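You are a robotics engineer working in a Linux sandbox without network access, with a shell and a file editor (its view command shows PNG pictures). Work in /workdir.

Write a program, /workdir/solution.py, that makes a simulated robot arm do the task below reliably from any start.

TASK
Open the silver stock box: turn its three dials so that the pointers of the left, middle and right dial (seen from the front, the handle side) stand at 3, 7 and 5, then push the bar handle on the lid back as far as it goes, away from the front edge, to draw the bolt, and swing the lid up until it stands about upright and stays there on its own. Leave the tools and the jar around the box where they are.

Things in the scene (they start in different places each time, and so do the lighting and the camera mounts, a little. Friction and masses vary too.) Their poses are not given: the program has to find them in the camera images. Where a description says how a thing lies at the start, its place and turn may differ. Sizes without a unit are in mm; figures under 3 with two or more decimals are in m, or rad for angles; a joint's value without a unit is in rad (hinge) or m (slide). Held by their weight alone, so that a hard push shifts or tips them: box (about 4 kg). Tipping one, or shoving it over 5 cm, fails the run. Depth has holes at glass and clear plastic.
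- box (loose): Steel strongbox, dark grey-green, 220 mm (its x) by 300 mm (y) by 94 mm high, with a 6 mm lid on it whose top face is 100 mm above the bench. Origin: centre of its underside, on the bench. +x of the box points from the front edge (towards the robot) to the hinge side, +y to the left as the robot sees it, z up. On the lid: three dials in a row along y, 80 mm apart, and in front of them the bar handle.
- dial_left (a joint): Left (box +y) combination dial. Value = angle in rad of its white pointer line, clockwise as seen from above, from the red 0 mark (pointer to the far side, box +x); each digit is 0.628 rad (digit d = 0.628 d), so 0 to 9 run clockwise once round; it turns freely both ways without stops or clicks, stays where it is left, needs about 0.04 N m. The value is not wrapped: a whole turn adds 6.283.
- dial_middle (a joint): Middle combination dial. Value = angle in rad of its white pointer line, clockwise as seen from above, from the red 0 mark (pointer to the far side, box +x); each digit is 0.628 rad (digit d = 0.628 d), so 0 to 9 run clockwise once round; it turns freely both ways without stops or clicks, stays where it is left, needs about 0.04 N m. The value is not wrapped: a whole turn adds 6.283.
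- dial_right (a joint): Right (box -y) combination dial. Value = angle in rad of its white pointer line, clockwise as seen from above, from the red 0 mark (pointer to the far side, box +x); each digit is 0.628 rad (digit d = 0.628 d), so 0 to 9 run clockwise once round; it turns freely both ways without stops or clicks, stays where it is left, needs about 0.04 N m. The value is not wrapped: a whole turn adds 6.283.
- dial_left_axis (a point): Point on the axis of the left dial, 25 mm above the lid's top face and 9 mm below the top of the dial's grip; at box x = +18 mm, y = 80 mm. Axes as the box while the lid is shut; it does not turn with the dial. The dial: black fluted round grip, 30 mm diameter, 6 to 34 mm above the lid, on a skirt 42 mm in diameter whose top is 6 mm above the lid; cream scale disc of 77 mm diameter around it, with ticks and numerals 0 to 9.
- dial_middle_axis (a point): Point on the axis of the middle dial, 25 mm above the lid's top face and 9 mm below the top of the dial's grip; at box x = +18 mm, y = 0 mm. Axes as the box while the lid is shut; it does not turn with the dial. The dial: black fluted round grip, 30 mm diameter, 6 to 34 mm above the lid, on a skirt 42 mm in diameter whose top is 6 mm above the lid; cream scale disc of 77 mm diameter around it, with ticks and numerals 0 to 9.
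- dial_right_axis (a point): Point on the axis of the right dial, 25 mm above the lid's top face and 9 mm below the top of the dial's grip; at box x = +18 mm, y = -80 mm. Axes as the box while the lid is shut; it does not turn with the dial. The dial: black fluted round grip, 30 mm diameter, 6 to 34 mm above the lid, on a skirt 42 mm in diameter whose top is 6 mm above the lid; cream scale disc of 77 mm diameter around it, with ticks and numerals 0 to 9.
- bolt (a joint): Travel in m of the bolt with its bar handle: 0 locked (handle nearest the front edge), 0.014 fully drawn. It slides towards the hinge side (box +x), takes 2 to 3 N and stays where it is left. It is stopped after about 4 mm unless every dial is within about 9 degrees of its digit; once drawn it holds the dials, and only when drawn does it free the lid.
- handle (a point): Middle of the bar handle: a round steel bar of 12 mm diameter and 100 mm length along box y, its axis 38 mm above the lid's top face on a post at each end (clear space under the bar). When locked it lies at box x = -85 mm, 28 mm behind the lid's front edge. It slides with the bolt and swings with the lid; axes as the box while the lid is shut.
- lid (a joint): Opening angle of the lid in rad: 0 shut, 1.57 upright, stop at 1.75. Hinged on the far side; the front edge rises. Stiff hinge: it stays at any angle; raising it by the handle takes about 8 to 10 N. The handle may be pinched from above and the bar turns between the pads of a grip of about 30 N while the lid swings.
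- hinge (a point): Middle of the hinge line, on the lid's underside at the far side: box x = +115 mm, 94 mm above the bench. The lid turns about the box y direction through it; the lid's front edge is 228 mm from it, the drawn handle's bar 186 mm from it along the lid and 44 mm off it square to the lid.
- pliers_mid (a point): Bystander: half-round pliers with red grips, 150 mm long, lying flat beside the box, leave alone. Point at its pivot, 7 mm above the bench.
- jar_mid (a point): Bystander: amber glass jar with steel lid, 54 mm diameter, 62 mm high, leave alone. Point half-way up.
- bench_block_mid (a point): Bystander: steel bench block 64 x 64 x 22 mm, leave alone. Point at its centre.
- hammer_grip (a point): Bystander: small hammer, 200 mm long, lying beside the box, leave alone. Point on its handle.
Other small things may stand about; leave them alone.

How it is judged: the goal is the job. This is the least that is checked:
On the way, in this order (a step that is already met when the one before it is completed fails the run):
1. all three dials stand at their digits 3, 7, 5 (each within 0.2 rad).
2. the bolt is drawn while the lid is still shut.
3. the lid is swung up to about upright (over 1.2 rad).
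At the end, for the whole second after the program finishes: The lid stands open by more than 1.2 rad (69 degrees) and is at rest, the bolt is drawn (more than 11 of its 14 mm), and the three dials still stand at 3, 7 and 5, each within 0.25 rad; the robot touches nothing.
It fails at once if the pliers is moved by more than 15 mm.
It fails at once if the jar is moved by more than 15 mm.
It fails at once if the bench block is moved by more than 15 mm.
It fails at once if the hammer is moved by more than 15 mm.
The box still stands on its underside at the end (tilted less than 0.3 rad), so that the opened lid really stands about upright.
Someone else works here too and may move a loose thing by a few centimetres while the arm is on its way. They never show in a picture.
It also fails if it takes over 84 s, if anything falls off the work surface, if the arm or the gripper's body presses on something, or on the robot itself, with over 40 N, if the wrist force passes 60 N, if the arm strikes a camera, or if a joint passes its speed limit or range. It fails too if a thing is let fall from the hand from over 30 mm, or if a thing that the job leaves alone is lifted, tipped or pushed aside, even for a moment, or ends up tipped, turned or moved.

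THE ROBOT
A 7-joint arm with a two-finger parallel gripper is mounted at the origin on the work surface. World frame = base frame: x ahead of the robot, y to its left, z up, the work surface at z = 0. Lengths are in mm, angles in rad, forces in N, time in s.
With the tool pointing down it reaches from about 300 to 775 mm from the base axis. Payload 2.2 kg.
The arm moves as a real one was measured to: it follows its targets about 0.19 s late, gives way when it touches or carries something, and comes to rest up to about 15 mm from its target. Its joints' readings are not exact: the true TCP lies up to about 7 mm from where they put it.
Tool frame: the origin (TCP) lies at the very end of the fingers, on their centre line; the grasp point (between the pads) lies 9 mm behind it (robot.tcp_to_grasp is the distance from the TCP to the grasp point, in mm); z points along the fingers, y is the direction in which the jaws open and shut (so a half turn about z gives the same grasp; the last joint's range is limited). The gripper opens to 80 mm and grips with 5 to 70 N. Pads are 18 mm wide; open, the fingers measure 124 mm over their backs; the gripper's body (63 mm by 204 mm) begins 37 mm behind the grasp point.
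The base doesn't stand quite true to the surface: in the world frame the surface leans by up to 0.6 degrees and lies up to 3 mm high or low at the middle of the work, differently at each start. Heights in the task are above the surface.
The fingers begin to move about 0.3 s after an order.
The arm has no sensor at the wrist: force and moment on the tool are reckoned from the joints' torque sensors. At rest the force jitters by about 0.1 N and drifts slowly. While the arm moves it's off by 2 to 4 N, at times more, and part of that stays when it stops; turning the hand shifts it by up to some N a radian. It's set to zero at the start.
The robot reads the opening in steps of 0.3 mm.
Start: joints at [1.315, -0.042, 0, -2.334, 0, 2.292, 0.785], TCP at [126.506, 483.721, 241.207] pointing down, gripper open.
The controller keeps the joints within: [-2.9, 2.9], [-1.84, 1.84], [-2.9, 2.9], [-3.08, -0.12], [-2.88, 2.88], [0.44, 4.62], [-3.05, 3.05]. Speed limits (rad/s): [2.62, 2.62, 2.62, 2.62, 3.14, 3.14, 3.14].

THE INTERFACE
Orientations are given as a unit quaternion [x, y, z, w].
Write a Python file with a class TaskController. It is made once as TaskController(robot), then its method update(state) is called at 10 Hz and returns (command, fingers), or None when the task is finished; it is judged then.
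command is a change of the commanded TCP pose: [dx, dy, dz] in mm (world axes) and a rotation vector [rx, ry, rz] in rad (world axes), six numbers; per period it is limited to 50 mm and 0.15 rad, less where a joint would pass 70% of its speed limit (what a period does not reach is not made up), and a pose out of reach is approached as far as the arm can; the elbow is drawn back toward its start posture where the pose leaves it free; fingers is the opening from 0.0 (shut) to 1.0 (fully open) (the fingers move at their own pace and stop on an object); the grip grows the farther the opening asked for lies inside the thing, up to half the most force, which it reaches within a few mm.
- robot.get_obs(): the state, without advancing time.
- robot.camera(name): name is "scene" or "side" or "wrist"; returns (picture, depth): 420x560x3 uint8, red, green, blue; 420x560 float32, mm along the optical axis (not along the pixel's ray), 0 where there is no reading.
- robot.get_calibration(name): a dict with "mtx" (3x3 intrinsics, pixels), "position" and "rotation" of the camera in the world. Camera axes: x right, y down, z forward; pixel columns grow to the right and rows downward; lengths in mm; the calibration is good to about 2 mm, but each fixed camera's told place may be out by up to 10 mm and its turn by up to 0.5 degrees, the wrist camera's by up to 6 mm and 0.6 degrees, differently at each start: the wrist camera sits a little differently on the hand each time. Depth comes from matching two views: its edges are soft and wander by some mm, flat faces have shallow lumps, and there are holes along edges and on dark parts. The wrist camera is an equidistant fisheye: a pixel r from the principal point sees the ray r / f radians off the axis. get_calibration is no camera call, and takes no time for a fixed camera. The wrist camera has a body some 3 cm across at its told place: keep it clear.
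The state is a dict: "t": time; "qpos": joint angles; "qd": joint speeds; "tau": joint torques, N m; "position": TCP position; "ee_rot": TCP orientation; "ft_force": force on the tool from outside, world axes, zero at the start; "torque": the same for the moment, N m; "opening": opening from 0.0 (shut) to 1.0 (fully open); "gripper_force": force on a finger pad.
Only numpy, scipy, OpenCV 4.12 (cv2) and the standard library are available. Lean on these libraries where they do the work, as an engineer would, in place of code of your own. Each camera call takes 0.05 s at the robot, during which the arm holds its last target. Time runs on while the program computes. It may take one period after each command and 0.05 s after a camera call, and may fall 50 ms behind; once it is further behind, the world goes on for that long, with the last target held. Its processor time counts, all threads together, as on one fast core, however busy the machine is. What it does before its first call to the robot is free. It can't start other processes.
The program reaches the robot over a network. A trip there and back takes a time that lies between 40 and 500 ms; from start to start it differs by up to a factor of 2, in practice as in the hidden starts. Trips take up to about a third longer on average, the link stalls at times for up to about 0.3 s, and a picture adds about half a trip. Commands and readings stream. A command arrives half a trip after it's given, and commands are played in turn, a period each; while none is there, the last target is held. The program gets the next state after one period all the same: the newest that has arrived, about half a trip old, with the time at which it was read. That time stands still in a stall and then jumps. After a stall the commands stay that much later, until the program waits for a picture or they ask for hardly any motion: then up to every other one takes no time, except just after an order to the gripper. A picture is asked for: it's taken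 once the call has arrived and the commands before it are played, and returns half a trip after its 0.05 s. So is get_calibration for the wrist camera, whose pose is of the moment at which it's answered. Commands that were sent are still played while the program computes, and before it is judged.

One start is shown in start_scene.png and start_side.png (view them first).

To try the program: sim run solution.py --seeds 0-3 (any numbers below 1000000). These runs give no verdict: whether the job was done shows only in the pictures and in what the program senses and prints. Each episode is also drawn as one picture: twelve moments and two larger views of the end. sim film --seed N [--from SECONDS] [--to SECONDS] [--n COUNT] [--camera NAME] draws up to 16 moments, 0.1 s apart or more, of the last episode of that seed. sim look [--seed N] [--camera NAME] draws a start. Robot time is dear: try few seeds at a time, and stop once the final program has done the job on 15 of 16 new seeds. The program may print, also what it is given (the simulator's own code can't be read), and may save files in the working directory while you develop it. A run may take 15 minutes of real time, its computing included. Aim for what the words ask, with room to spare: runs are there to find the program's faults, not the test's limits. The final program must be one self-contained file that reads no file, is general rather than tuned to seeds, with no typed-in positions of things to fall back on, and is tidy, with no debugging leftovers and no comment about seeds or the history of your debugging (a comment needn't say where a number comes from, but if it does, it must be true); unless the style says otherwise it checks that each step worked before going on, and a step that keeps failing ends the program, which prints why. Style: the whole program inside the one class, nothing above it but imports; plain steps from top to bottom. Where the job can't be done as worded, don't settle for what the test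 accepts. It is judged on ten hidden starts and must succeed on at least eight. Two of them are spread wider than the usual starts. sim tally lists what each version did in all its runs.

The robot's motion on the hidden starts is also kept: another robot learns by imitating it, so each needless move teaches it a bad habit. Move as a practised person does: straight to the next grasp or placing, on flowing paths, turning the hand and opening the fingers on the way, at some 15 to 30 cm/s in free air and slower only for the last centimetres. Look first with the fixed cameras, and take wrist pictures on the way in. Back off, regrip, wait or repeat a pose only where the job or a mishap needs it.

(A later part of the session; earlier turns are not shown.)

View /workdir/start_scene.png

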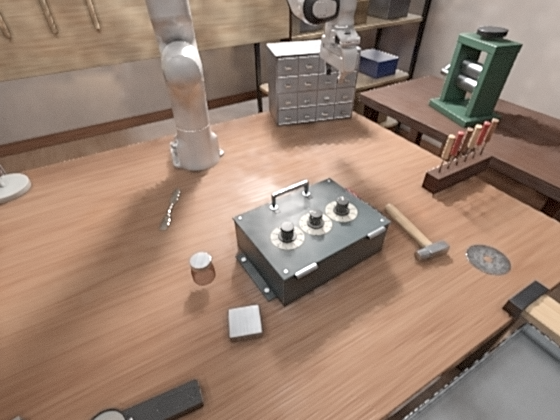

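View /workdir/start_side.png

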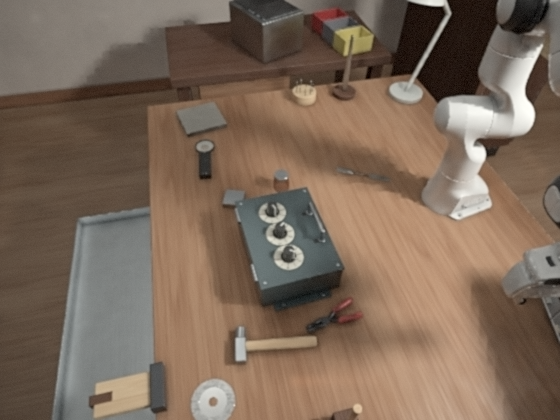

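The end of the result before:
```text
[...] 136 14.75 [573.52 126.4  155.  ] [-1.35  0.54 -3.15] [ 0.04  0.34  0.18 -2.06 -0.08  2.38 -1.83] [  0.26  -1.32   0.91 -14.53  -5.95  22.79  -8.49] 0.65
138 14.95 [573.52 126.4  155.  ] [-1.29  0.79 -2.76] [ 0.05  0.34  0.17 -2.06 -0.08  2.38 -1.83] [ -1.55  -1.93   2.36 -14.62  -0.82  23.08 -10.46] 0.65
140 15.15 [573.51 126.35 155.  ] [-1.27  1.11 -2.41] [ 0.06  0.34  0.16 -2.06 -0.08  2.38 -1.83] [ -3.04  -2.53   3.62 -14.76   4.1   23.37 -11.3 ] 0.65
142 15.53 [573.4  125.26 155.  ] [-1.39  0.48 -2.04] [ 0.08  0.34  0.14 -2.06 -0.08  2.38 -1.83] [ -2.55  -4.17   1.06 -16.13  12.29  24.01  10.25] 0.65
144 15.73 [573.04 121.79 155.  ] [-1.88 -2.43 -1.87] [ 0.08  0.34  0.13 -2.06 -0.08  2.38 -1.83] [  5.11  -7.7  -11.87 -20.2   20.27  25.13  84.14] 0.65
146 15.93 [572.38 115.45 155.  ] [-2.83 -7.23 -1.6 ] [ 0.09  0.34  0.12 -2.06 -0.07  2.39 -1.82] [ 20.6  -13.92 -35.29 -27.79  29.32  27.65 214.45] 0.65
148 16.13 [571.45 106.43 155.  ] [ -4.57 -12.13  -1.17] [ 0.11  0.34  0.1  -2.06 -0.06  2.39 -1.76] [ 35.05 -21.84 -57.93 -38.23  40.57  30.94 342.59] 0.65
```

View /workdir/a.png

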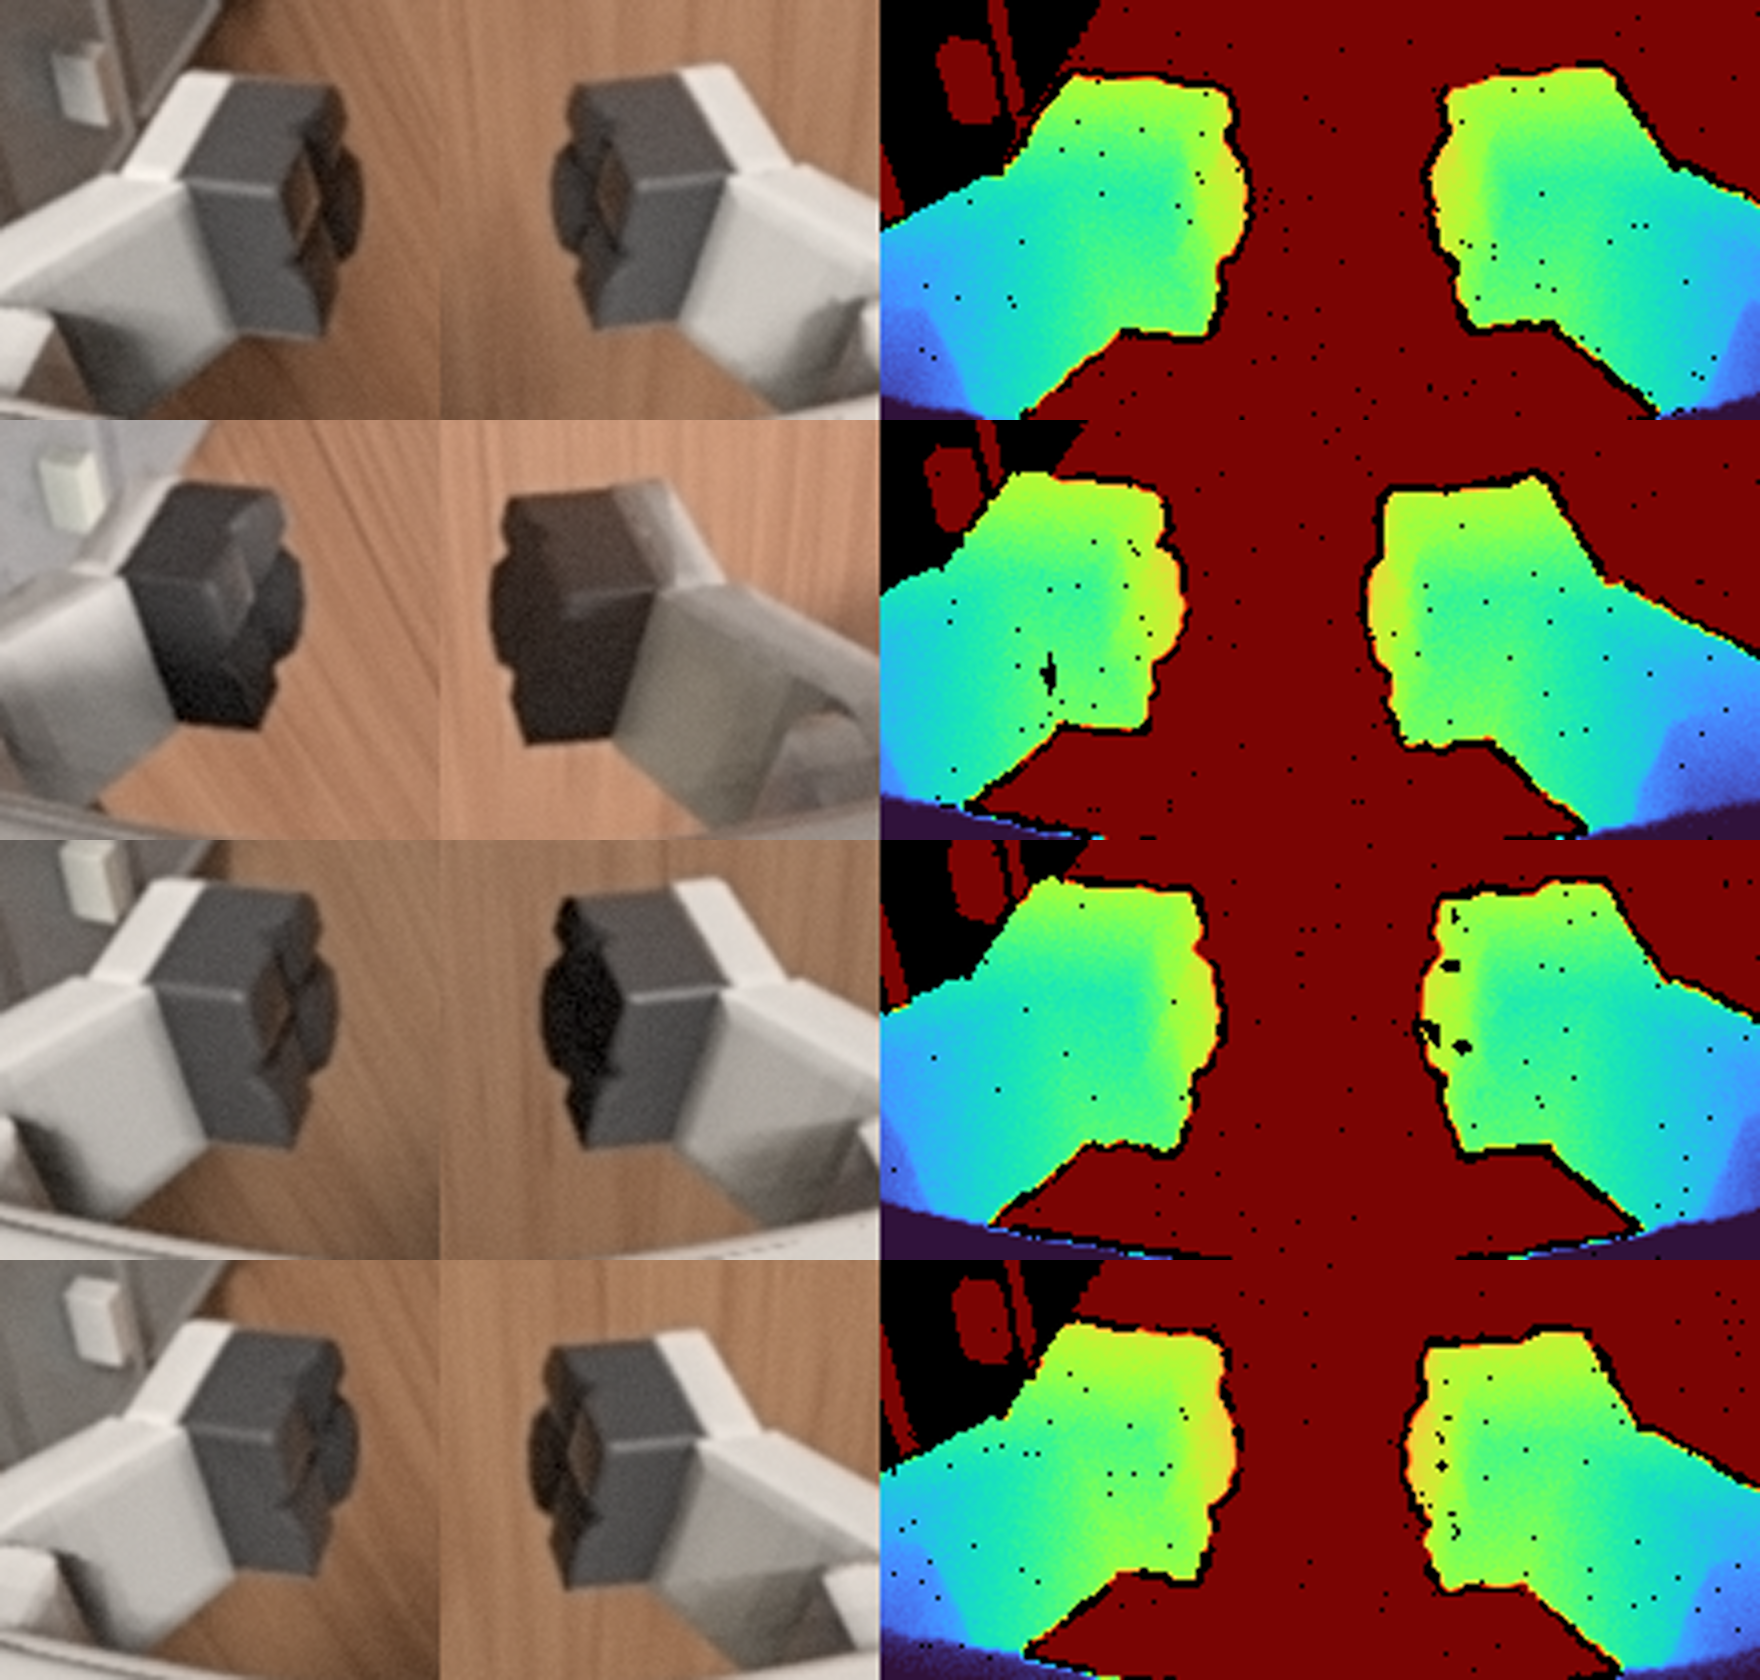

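```bash
cd /workdir; cat > v4.py <<'E'
import pickle,glob,cv2,numpy as np
from scipy.spatial.transform import Rotation as R
np.set_printoptions(precision=2,suppress=True,linewidth=200)
rows=[]
for k,f in enumerate(sorted(glob.glob('d0_*.pkl'))):
    d=pickle.load(open(f,'rb'));(im,dp),c=d['wrist'];st=d['st'];K=c['mtx']
    v,u=np.mgrid[:420,:560];x=(u-K[0,2])/K[0,0];y=(v-K[1,2])/K[1,1];r=np.hypot(x,y)
    P=np.dstack([x*np.tan(r)/r,y*np.tan(r)/r,np.ones_like(r)])*dp[...,None]
    Rt=R.from_quat(st['ee_rot'])
    P=Rt.inv().apply(R.from_quat(c['rotation']).apply(P[dp>0])+c['position']-st['position'])
    P=P[(abs(P[:,0])<30)&(abs(P[:,1])<75)&(P[:,2]>-45)&(P[:,2]<20)]
    row=[]
    for a,b in((1,2),(1,0),(0,2)):
        W=900 if a==1 else 400
        g=np.full((400,W,3),255,'u1')
        for t in range(-70,71,10):
            cv2.line(g,(W//2+t*6,0),(W//2+t*6,400),(200,200,200) if t else (0,200,0));cv2.line(g,(0,260+t*6),(W,260+t*6),(200,200,200)if t else (0,200,0))
        for p in P: cv2.circle(g,(int(W//2+p[a]*6),int(260+p[b]*6)),0,(255,0,0) if p[1]>0 else (0,0,255))
        row.append(g)
    rows.append(np.hstack(row))
cv2.imwrite('a.png',np.vstack(rows))
E
python3 v4.py
```

View /workdir/a.png

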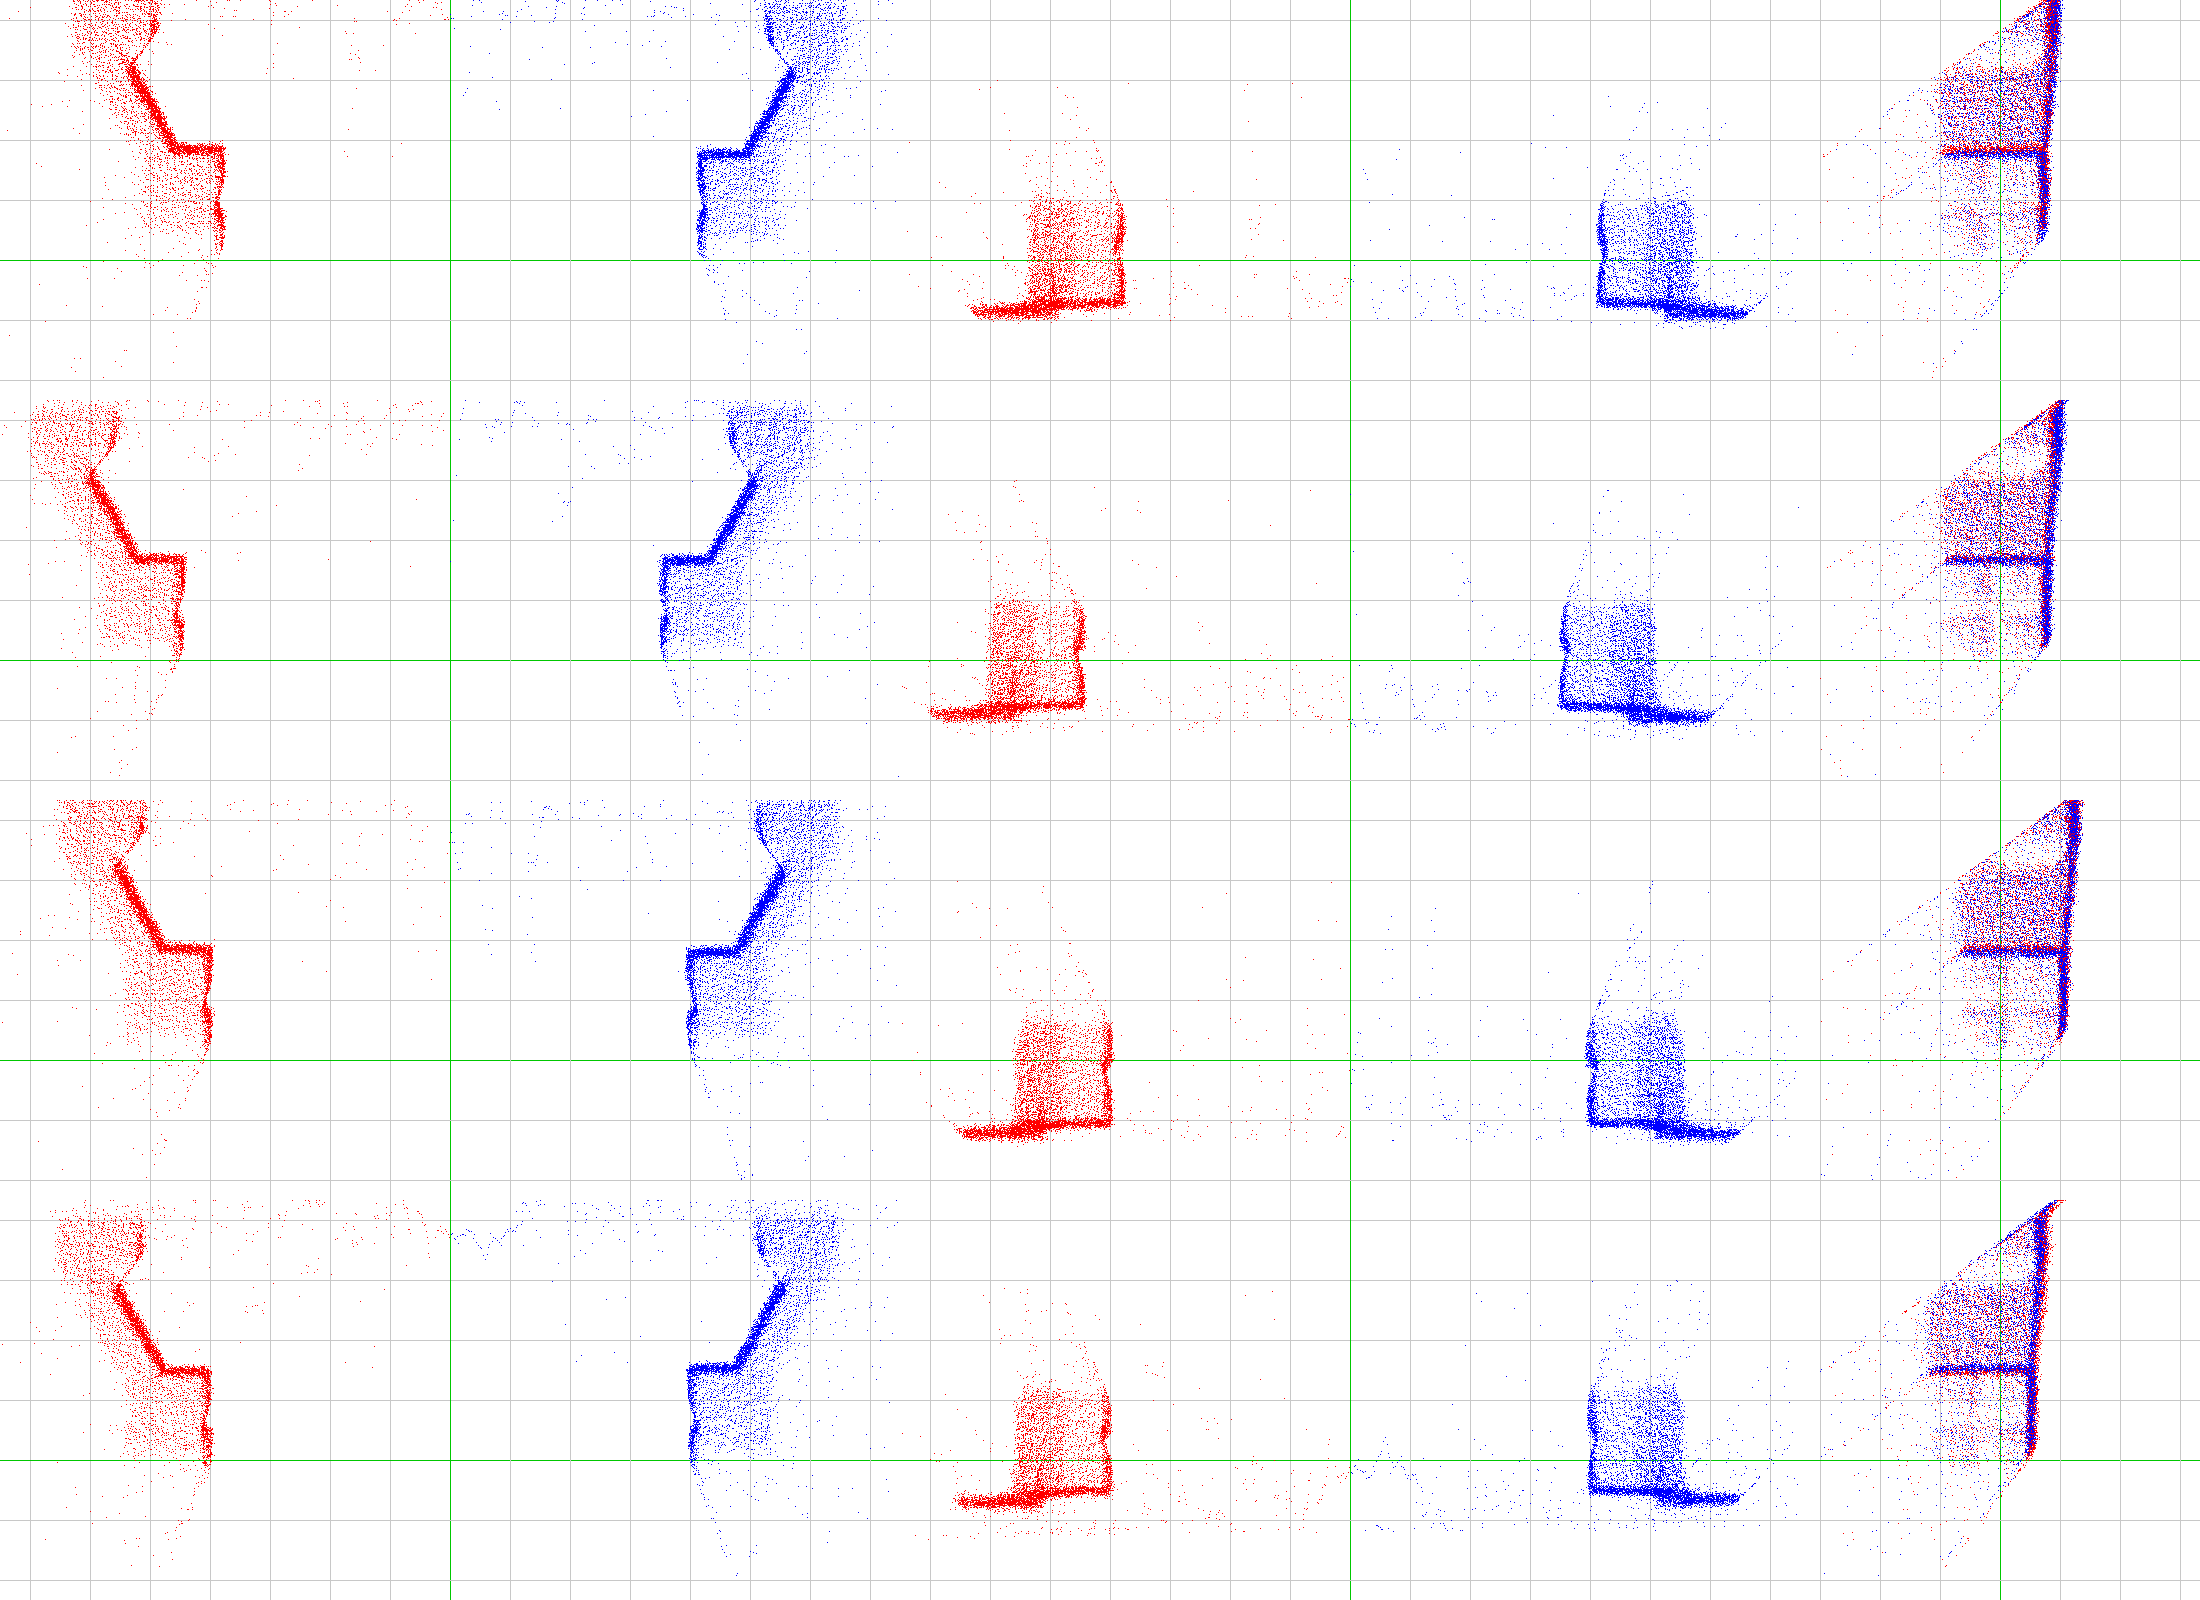

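```bash
cd /workdir; cat > vis.py <<'E'
import cv2
import numpy as np
from scipy.ndimage import gaussian_filter1d, map_coordinates
from scipy.optimize import least_squares
from scipy.spatial.transform import Rotation


class V:
    DIALS = np.array([[18.0, 80.0, 0.0], [18.0, 0.0, 0.0], [18.0, -80.0, 0.0]])
    DISC_RADIUS = 38.5
    KNOB_TOP = 34.0
    def wrist_rays(self, pixels):
        xy = (pixels - self.mtx[:2, 2]) / self.mtx[0, 0]
        angle = np.linalg.norm(xy, axis=-1, keepdims=True)
        return np.concatenate([xy * np.sinc(angle / np.pi), np.cos(angle)], axis=-1)

    def calibrate_mount(self, depth, opening):
        rows, cols = np.nonzero((depth > 0) & (depth < 140))
        rays = self.wrist_rays(np.column_stack([cols, rows]))
        points = self.mount_rot.apply(rays * (depth[rows, cols] / rays[:, 2])[:, None]) + self.mount_pos
        points = points[(abs(points[:, 0]) < 18) & (points[:, 2] > -26) & (points[:, 2] < 8)]
        def face(values):
            counts, edges = np.histogram(values, np.arange(-60, 60, 0.1))
            return edges[np.argmax(gaussian_filter1d(counts.astype(float), 5))] + 0.05
        y = points[:, 1]
        inner=np.percentile(y[y > 0], 4) , np.percentile(y[y < 0], 96)
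        middle = sum(inner)/2
        pads = points[abs(abs(y - middle) - opening / 2 - 4) < 3]
        off=np.array([face(pads[:, 0]) - 8.7, middle, face(pads[:, 2]) + 18.0])
        return off

    def sample(self, image, points, order=1):
        """points in the lid frame"""
        local = (points @ self.lid_rot.as_matrix().T + self.lid_pos - self.cam_pos) @ self.cam_rot.as_matrix()
        pixels = self.to_pixels(points)
        return map_coordinates(image, [pixels[..., 1], pixels[..., 0]], order=order, cval=np.nan)

    def to_camera(self, points):
        return (points @ self.lid_rot.as_matrix().T + self.lid_pos - self.cam_pos) @ self.cam_rot.as_matrix()

    def to_pixels(self, points):
        local = self.to_camera(points)
        off_axis = np.linalg.norm(local[..., :2], axis=-1, keepdims=True) + 1e-9
        return local[..., :2] / off_axis * np.arctan2(off_axis, local[..., 2:]) * self.mtx[0, 0] + self.mtx[:2, 2]

    def match_discs(self, red):
        x, y = np.mgrid[-120:121:2, -200:201:2]
        top = self.sample(red, np.dstack([x, y, 0 * x]) + self.DIALS[1])
        top = np.nan_to_num(top, nan=np.nanmedian(top)).astype(np.float32)
        x, y = np.mgrid[-60:61:2, -130:131:2]
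        best = (-1,)
        for turn in np.arange(-0.3, 0.31, 0.05):
            radius = np.min([np.hypot(x + d * np.sin(turn), y - d * np.cos(turn)) for d in self.DIALS[:, 1]], axis=0)
            rings = ((radius > 21) & (radius < self.DISC_RADIUS)).astype(np.float32)
            _, score, _, (col, row) = cv2.minMaxLoc(cv2.matchTemplate(top, rings, cv2.TM_CCOEFF_NORMED))
            best = max(best, (score, turn, 2 * row - 60, 2 * col - 70))
        score, turn, dx, dy = best
        middle = self.lid_pos + self.lid_rot.apply(self.DIALS[1] + [dx, dy, 0])
        self.lid_rot = self.lid_rot * Rotation.from_euler("z", turn)
        self.lid_pos = middle - self.lid_rot.apply(self.DIALS[1])
        return best

    def fit_discs(self, red, depth):
        angles = np.linspace(0, 2 * np.pi, 60, endpoint=False)
        outward = np.tile(np.column_stack([np.cos(angles), np.sin(angles), 0 * angles]), (3, 1))
        centres = np.repeat(self.DIALS, len(angles), axis=0)
        for reach in (7.0, 3.0, 1.5):
            radii = self.DISC_RADIUS + np.arange(-reach - 1, reach + 1.01, 0.1)
            profiles = self.sample(red, centres[:, None] + outward[:, None] * radii[:, None])
            fall = -gaussian_filter1d(profiles, 4, axis=1, order=1)[:, 10:-10]
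            found = centres + outward * radii[10:-10][np.argmax(fall, axis=1), None]
            hidden = abs(self.sample(depth, found, 0) - self.to_camera(found)[:, 2]) > 20
            good = (fall.max(axis=1) > 2.0) & ~hidden
            if good.sum() < 25:
                return False
            rays = self.lid_pos + self.lid_rot.apply(found[good]) - self.cam_pos
            yaw = self.lid_rot.as_rotvec()[2]
            def misfit(pose):
                rot = Rotation.from_rotvec(pose[3:])
                eye, sight = rot.inv().apply(self.cam_pos - pose[:3]), rot.inv().apply(rays)
                hits = eye - sight * (eye[2] / sight[:, 2:])
                return np.r_[np.linalg.norm(hits - centres[good], axis=1) - self.DISC_RADIUS, 15 * pose[3:5], 5 * (pose[5] - yaw)]
            fit = least_squares(misfit, np.r_[self.lid_pos, self.lid_rot.as_rotvec()], loss="soft_l1", f_scale=0.3, x_scale=[1,1,1,.01,.01,.01], max_nfev=15)
            self.lid_pos, self.lid_rot = fit.x[:3], Rotation.from_rotvec(fit.x[3:])
        return good.reshape(3,-1).sum(1), (abs(fit.fun)<.4).sum(), np.median(abs(fit.fun))

    def read_dial(self, red, i):
        angles = np.radians(np.arange(360))
        spokes = np.column_stack([np.cos(angles), -np.sin(angles), 0 * angles])
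        v = self.sample(red, self.DIALS[i] + [0, 0, self.KNOB_TOP] + spokes[:, None] * np.arange(6, 13.1, 0.5)[:, None])
        p = gaussian_filter1d(v.mean(1), 5, mode='wrap')
        return np.argmax(p), round(p.max()), round(np.median(p))
E
cat > v5.py <<'E'
import pickle,glob,time
from vis import *
R=Rotation
np.set_printoptions(precision=2,suppress=True,linewidth=200)
rows=[]
for f in sorted(glob.glob('d1_*.pkl')):
    b,log,pics=pickle.load(open(f,'rb'))
    s=V();(im,dp),c,o=pics[0];Rt=R.from_quat(o['ee_rot']);s.mtx=c['mtx']
    s.mount_pos=Rt.inv().apply(c['position']-o['position']);s.mount_rot=Rt.inv()*R.from_quat(c['rotation'])
    for (im,dp),c,o in pics[:3]: off=s.calibrate_mount(dp,o['opening']*80);print(off)
    s.mount_pos-=off
    s.lid_pos=np.r_[b[:2],100]+[25,-30,5];s.lid_rot=R.from_euler('z',b[2]+.1)
    for k,((im,dp),c,o) in enumerate(pics[1:]):
        Rt=R.from_quat(o['ee_rot']);s.cam_pos=o['position']+Rt.apply(s.mount_pos);s.cam_rot=Rt*s.mount_rot
        red=im[...,0].astype('f4');dp=np.where(dp>0,dp,np.nan)
        t=time.process_time()
        if k<2: print(s.match_discs(red))
        t1=time.process_time()
        r=s.fit_discs(red,dp);t2=time.process_time()
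        x,y=np.mgrid[65:100:2,-130:130:4];P=np.dstack([x,y,0*x]);dz=np.nanmedian(s.sample(dp,P,0)-s.to_camera(P)[...,2])
        rd=[]
        for i in range(3):
            try: rd.append(tuple(map(int,s.read_dial(red,i))))
            except: rd.append(None)
        print(s.lid_pos,np.degrees(s.lid_rot.as_rotvec()),r,round(dz,1),rd,round(t1-t,3),round(t2-t1,3))
        x,y=np.mgrid[20:-20:-.25,20:-20:-.25]
        rows.append(np.vstack([cv2.circle(np.nan_to_num(s.sample(red,np.dstack([x,y,0*x+34])+s.DIALS[i])).astype('u1'),(80,80),1,255) for i in range(3)]))
cv2.imwrite('a.png',np.vstack([np.hstack(rows[:8]),np.hstack(rows[8:])]))
E
python3 v5.py
```

View /workdir/a.png

```text
[-1.05 -4.48  1.35]
[-1.15 -4.53  1.35]
[-1.15 -4.53  1.35]
(0.8036445379257202, np.float64(-0.15000000000000002), -26, 24)
[547.31  44.95 105.42] [-0.17  1.52 -8.61] (array([60, 60, 55]), np.int64(171), np.float64(0.10131861021886479)) 0.1 [(165, 197, 86), (178, 190, 87), (292, 193, 90)] 0.034 0.033
(0.765792965888977, np.float64(-5.551115123125783e-17), -2, 0)
[546.05  45.43 105.24] [-0.32  1.18 -8.49] (array([60, 54, 50]), np.int64(162), np.float64(0.10537072468319764)) 0.3 [(165, 195, 83), (179, 192, 89), (292, 193, 81)] 0.032 0.031
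[546.05  45.72 104.87] [-0.2   1.15 -8.54] (array([53, 50, 39]), np.int64(144), np.float64(0.09940493574348608)) 0.1 [(166, 193, 74), (180, 190, 84), None] 0.0 0.029
[546.11  45.69 105.58] [-0.62  0.5  -8.46] (array([54, 48,  0]), np.int64(93), np.float64(0.10888735202030375)) 1.2 [(170, 174, 87), None, None] 0.0 0.029
[546.04  44.94 104.75] [-0.74 -0.58 -8.38] (array([55, 43, 34]), np.int64(121), np.float64(0.10225689600221699)) 2.0 [(167, 215, 112), (180, 214, 85), None] 0.0 0.03
[548.66  45.38 104.5 ] [-0.46  1.07 -8.5 ] (array([60, 51, 29]), np.int64(135), np.float64(0.09835066701113959)) 0.4 [(165, 207, 91), (179, 199, 84), None] 0.0 0.033
[551.48  44.19 104.02] [-0.47  0.37 -8.52] (array([ 2, 49, 53]), np.int64(100), np.float64(0.1170311274986986)) 0.8 [None, None, (297, 218, 75)] 0.0 0.03
[548.4   41.79 104.31] [-0.32 -0.48 -8.38] (array([50, 48, 52]), np.int64(146), np.float64(0.10005950705190259)) 2.0 [(161, 212, 105), (175, 211, 149), (296, 213, 109)] 0.0 0.032
[-1.45  1.88  0.05]
[-1.55  1.87 -0.05]
[-1.55  1.81  0.05]
(0.733340322971344, np.float64(-0.15000000000000002), -28, 16)
[593.8  -17.96 107.81] [  0.44   0.78 -19.98] (array([60, 60, 54]), np.int64(155), np.float64(0.10208919368880487)) -0.5 [(153, 240, 98), (193, 241, 104), (266, 234, 99)] 0.032 0.034
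(0.734498918056488, np.float64(-5.551115123125783e-17), -2, 0)
[592.47 -17.53 107.37] [  0.34   0.33 -19.97] (array([60, 53, 50]), np.int64(153), np.float64(0.1027607762567797)) -0.0 [(153, 228, 76), (195, 235, 93), (267, 224, 80)] 0.033 0.029
[592.37 -17.27 106.94] [  0.43   0.25 -20.01] (array([54, 50, 35]), np.int64(135), np.float64(0.10042784568605612)) -0.0 [(153, 224, 63), (196, 233, 85), None] 0.0 0.028
[592.05 -18.28 107.96] [ -0.47   0.07 -19.95] (array([52, 47,  3]), np.int64(92), np.float64(0.10412377188338695)) 0.8 [(156, 223, 87), None, None] 0.0 0.03
[592.69 -19.03 107.23] [ -0.81  -1.16 -19.83] (array([52, 40, 39]), np.int64(118), np.float64(0.10605837865811196)) 1.2 [(154, 221, 86), (194, 224, 75), None] 0.0 0.03
[594.53 -18.36 106.99] [  0.21   0.47 -20.  ] (array([60, 51, 26]), np.int64(131), np.float64(0.09274983211794208)) 0.3 [(153, 224, 83), (195, 162, 88), None] 0.0 0.031
[598.54 -19.99 106.27] [ -0.15  -0.34 -19.96] (array([ 4, 38, 53]), np.int64(95), np.float64(0.08967114335771031)) -0.2 [None, None, (266, 229, 122)] 0.0 0.031
[594.9  -22.01 107.4 ] [ -0.19  -1.36 -19.8 ] (array([50, 51, 51]), np.int64(147), np.float64(0.09857158558477863)) 1.5 [(149, 231, 79), (190, 233, 87), (267, 212, 78)] 0.0 0.031
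```

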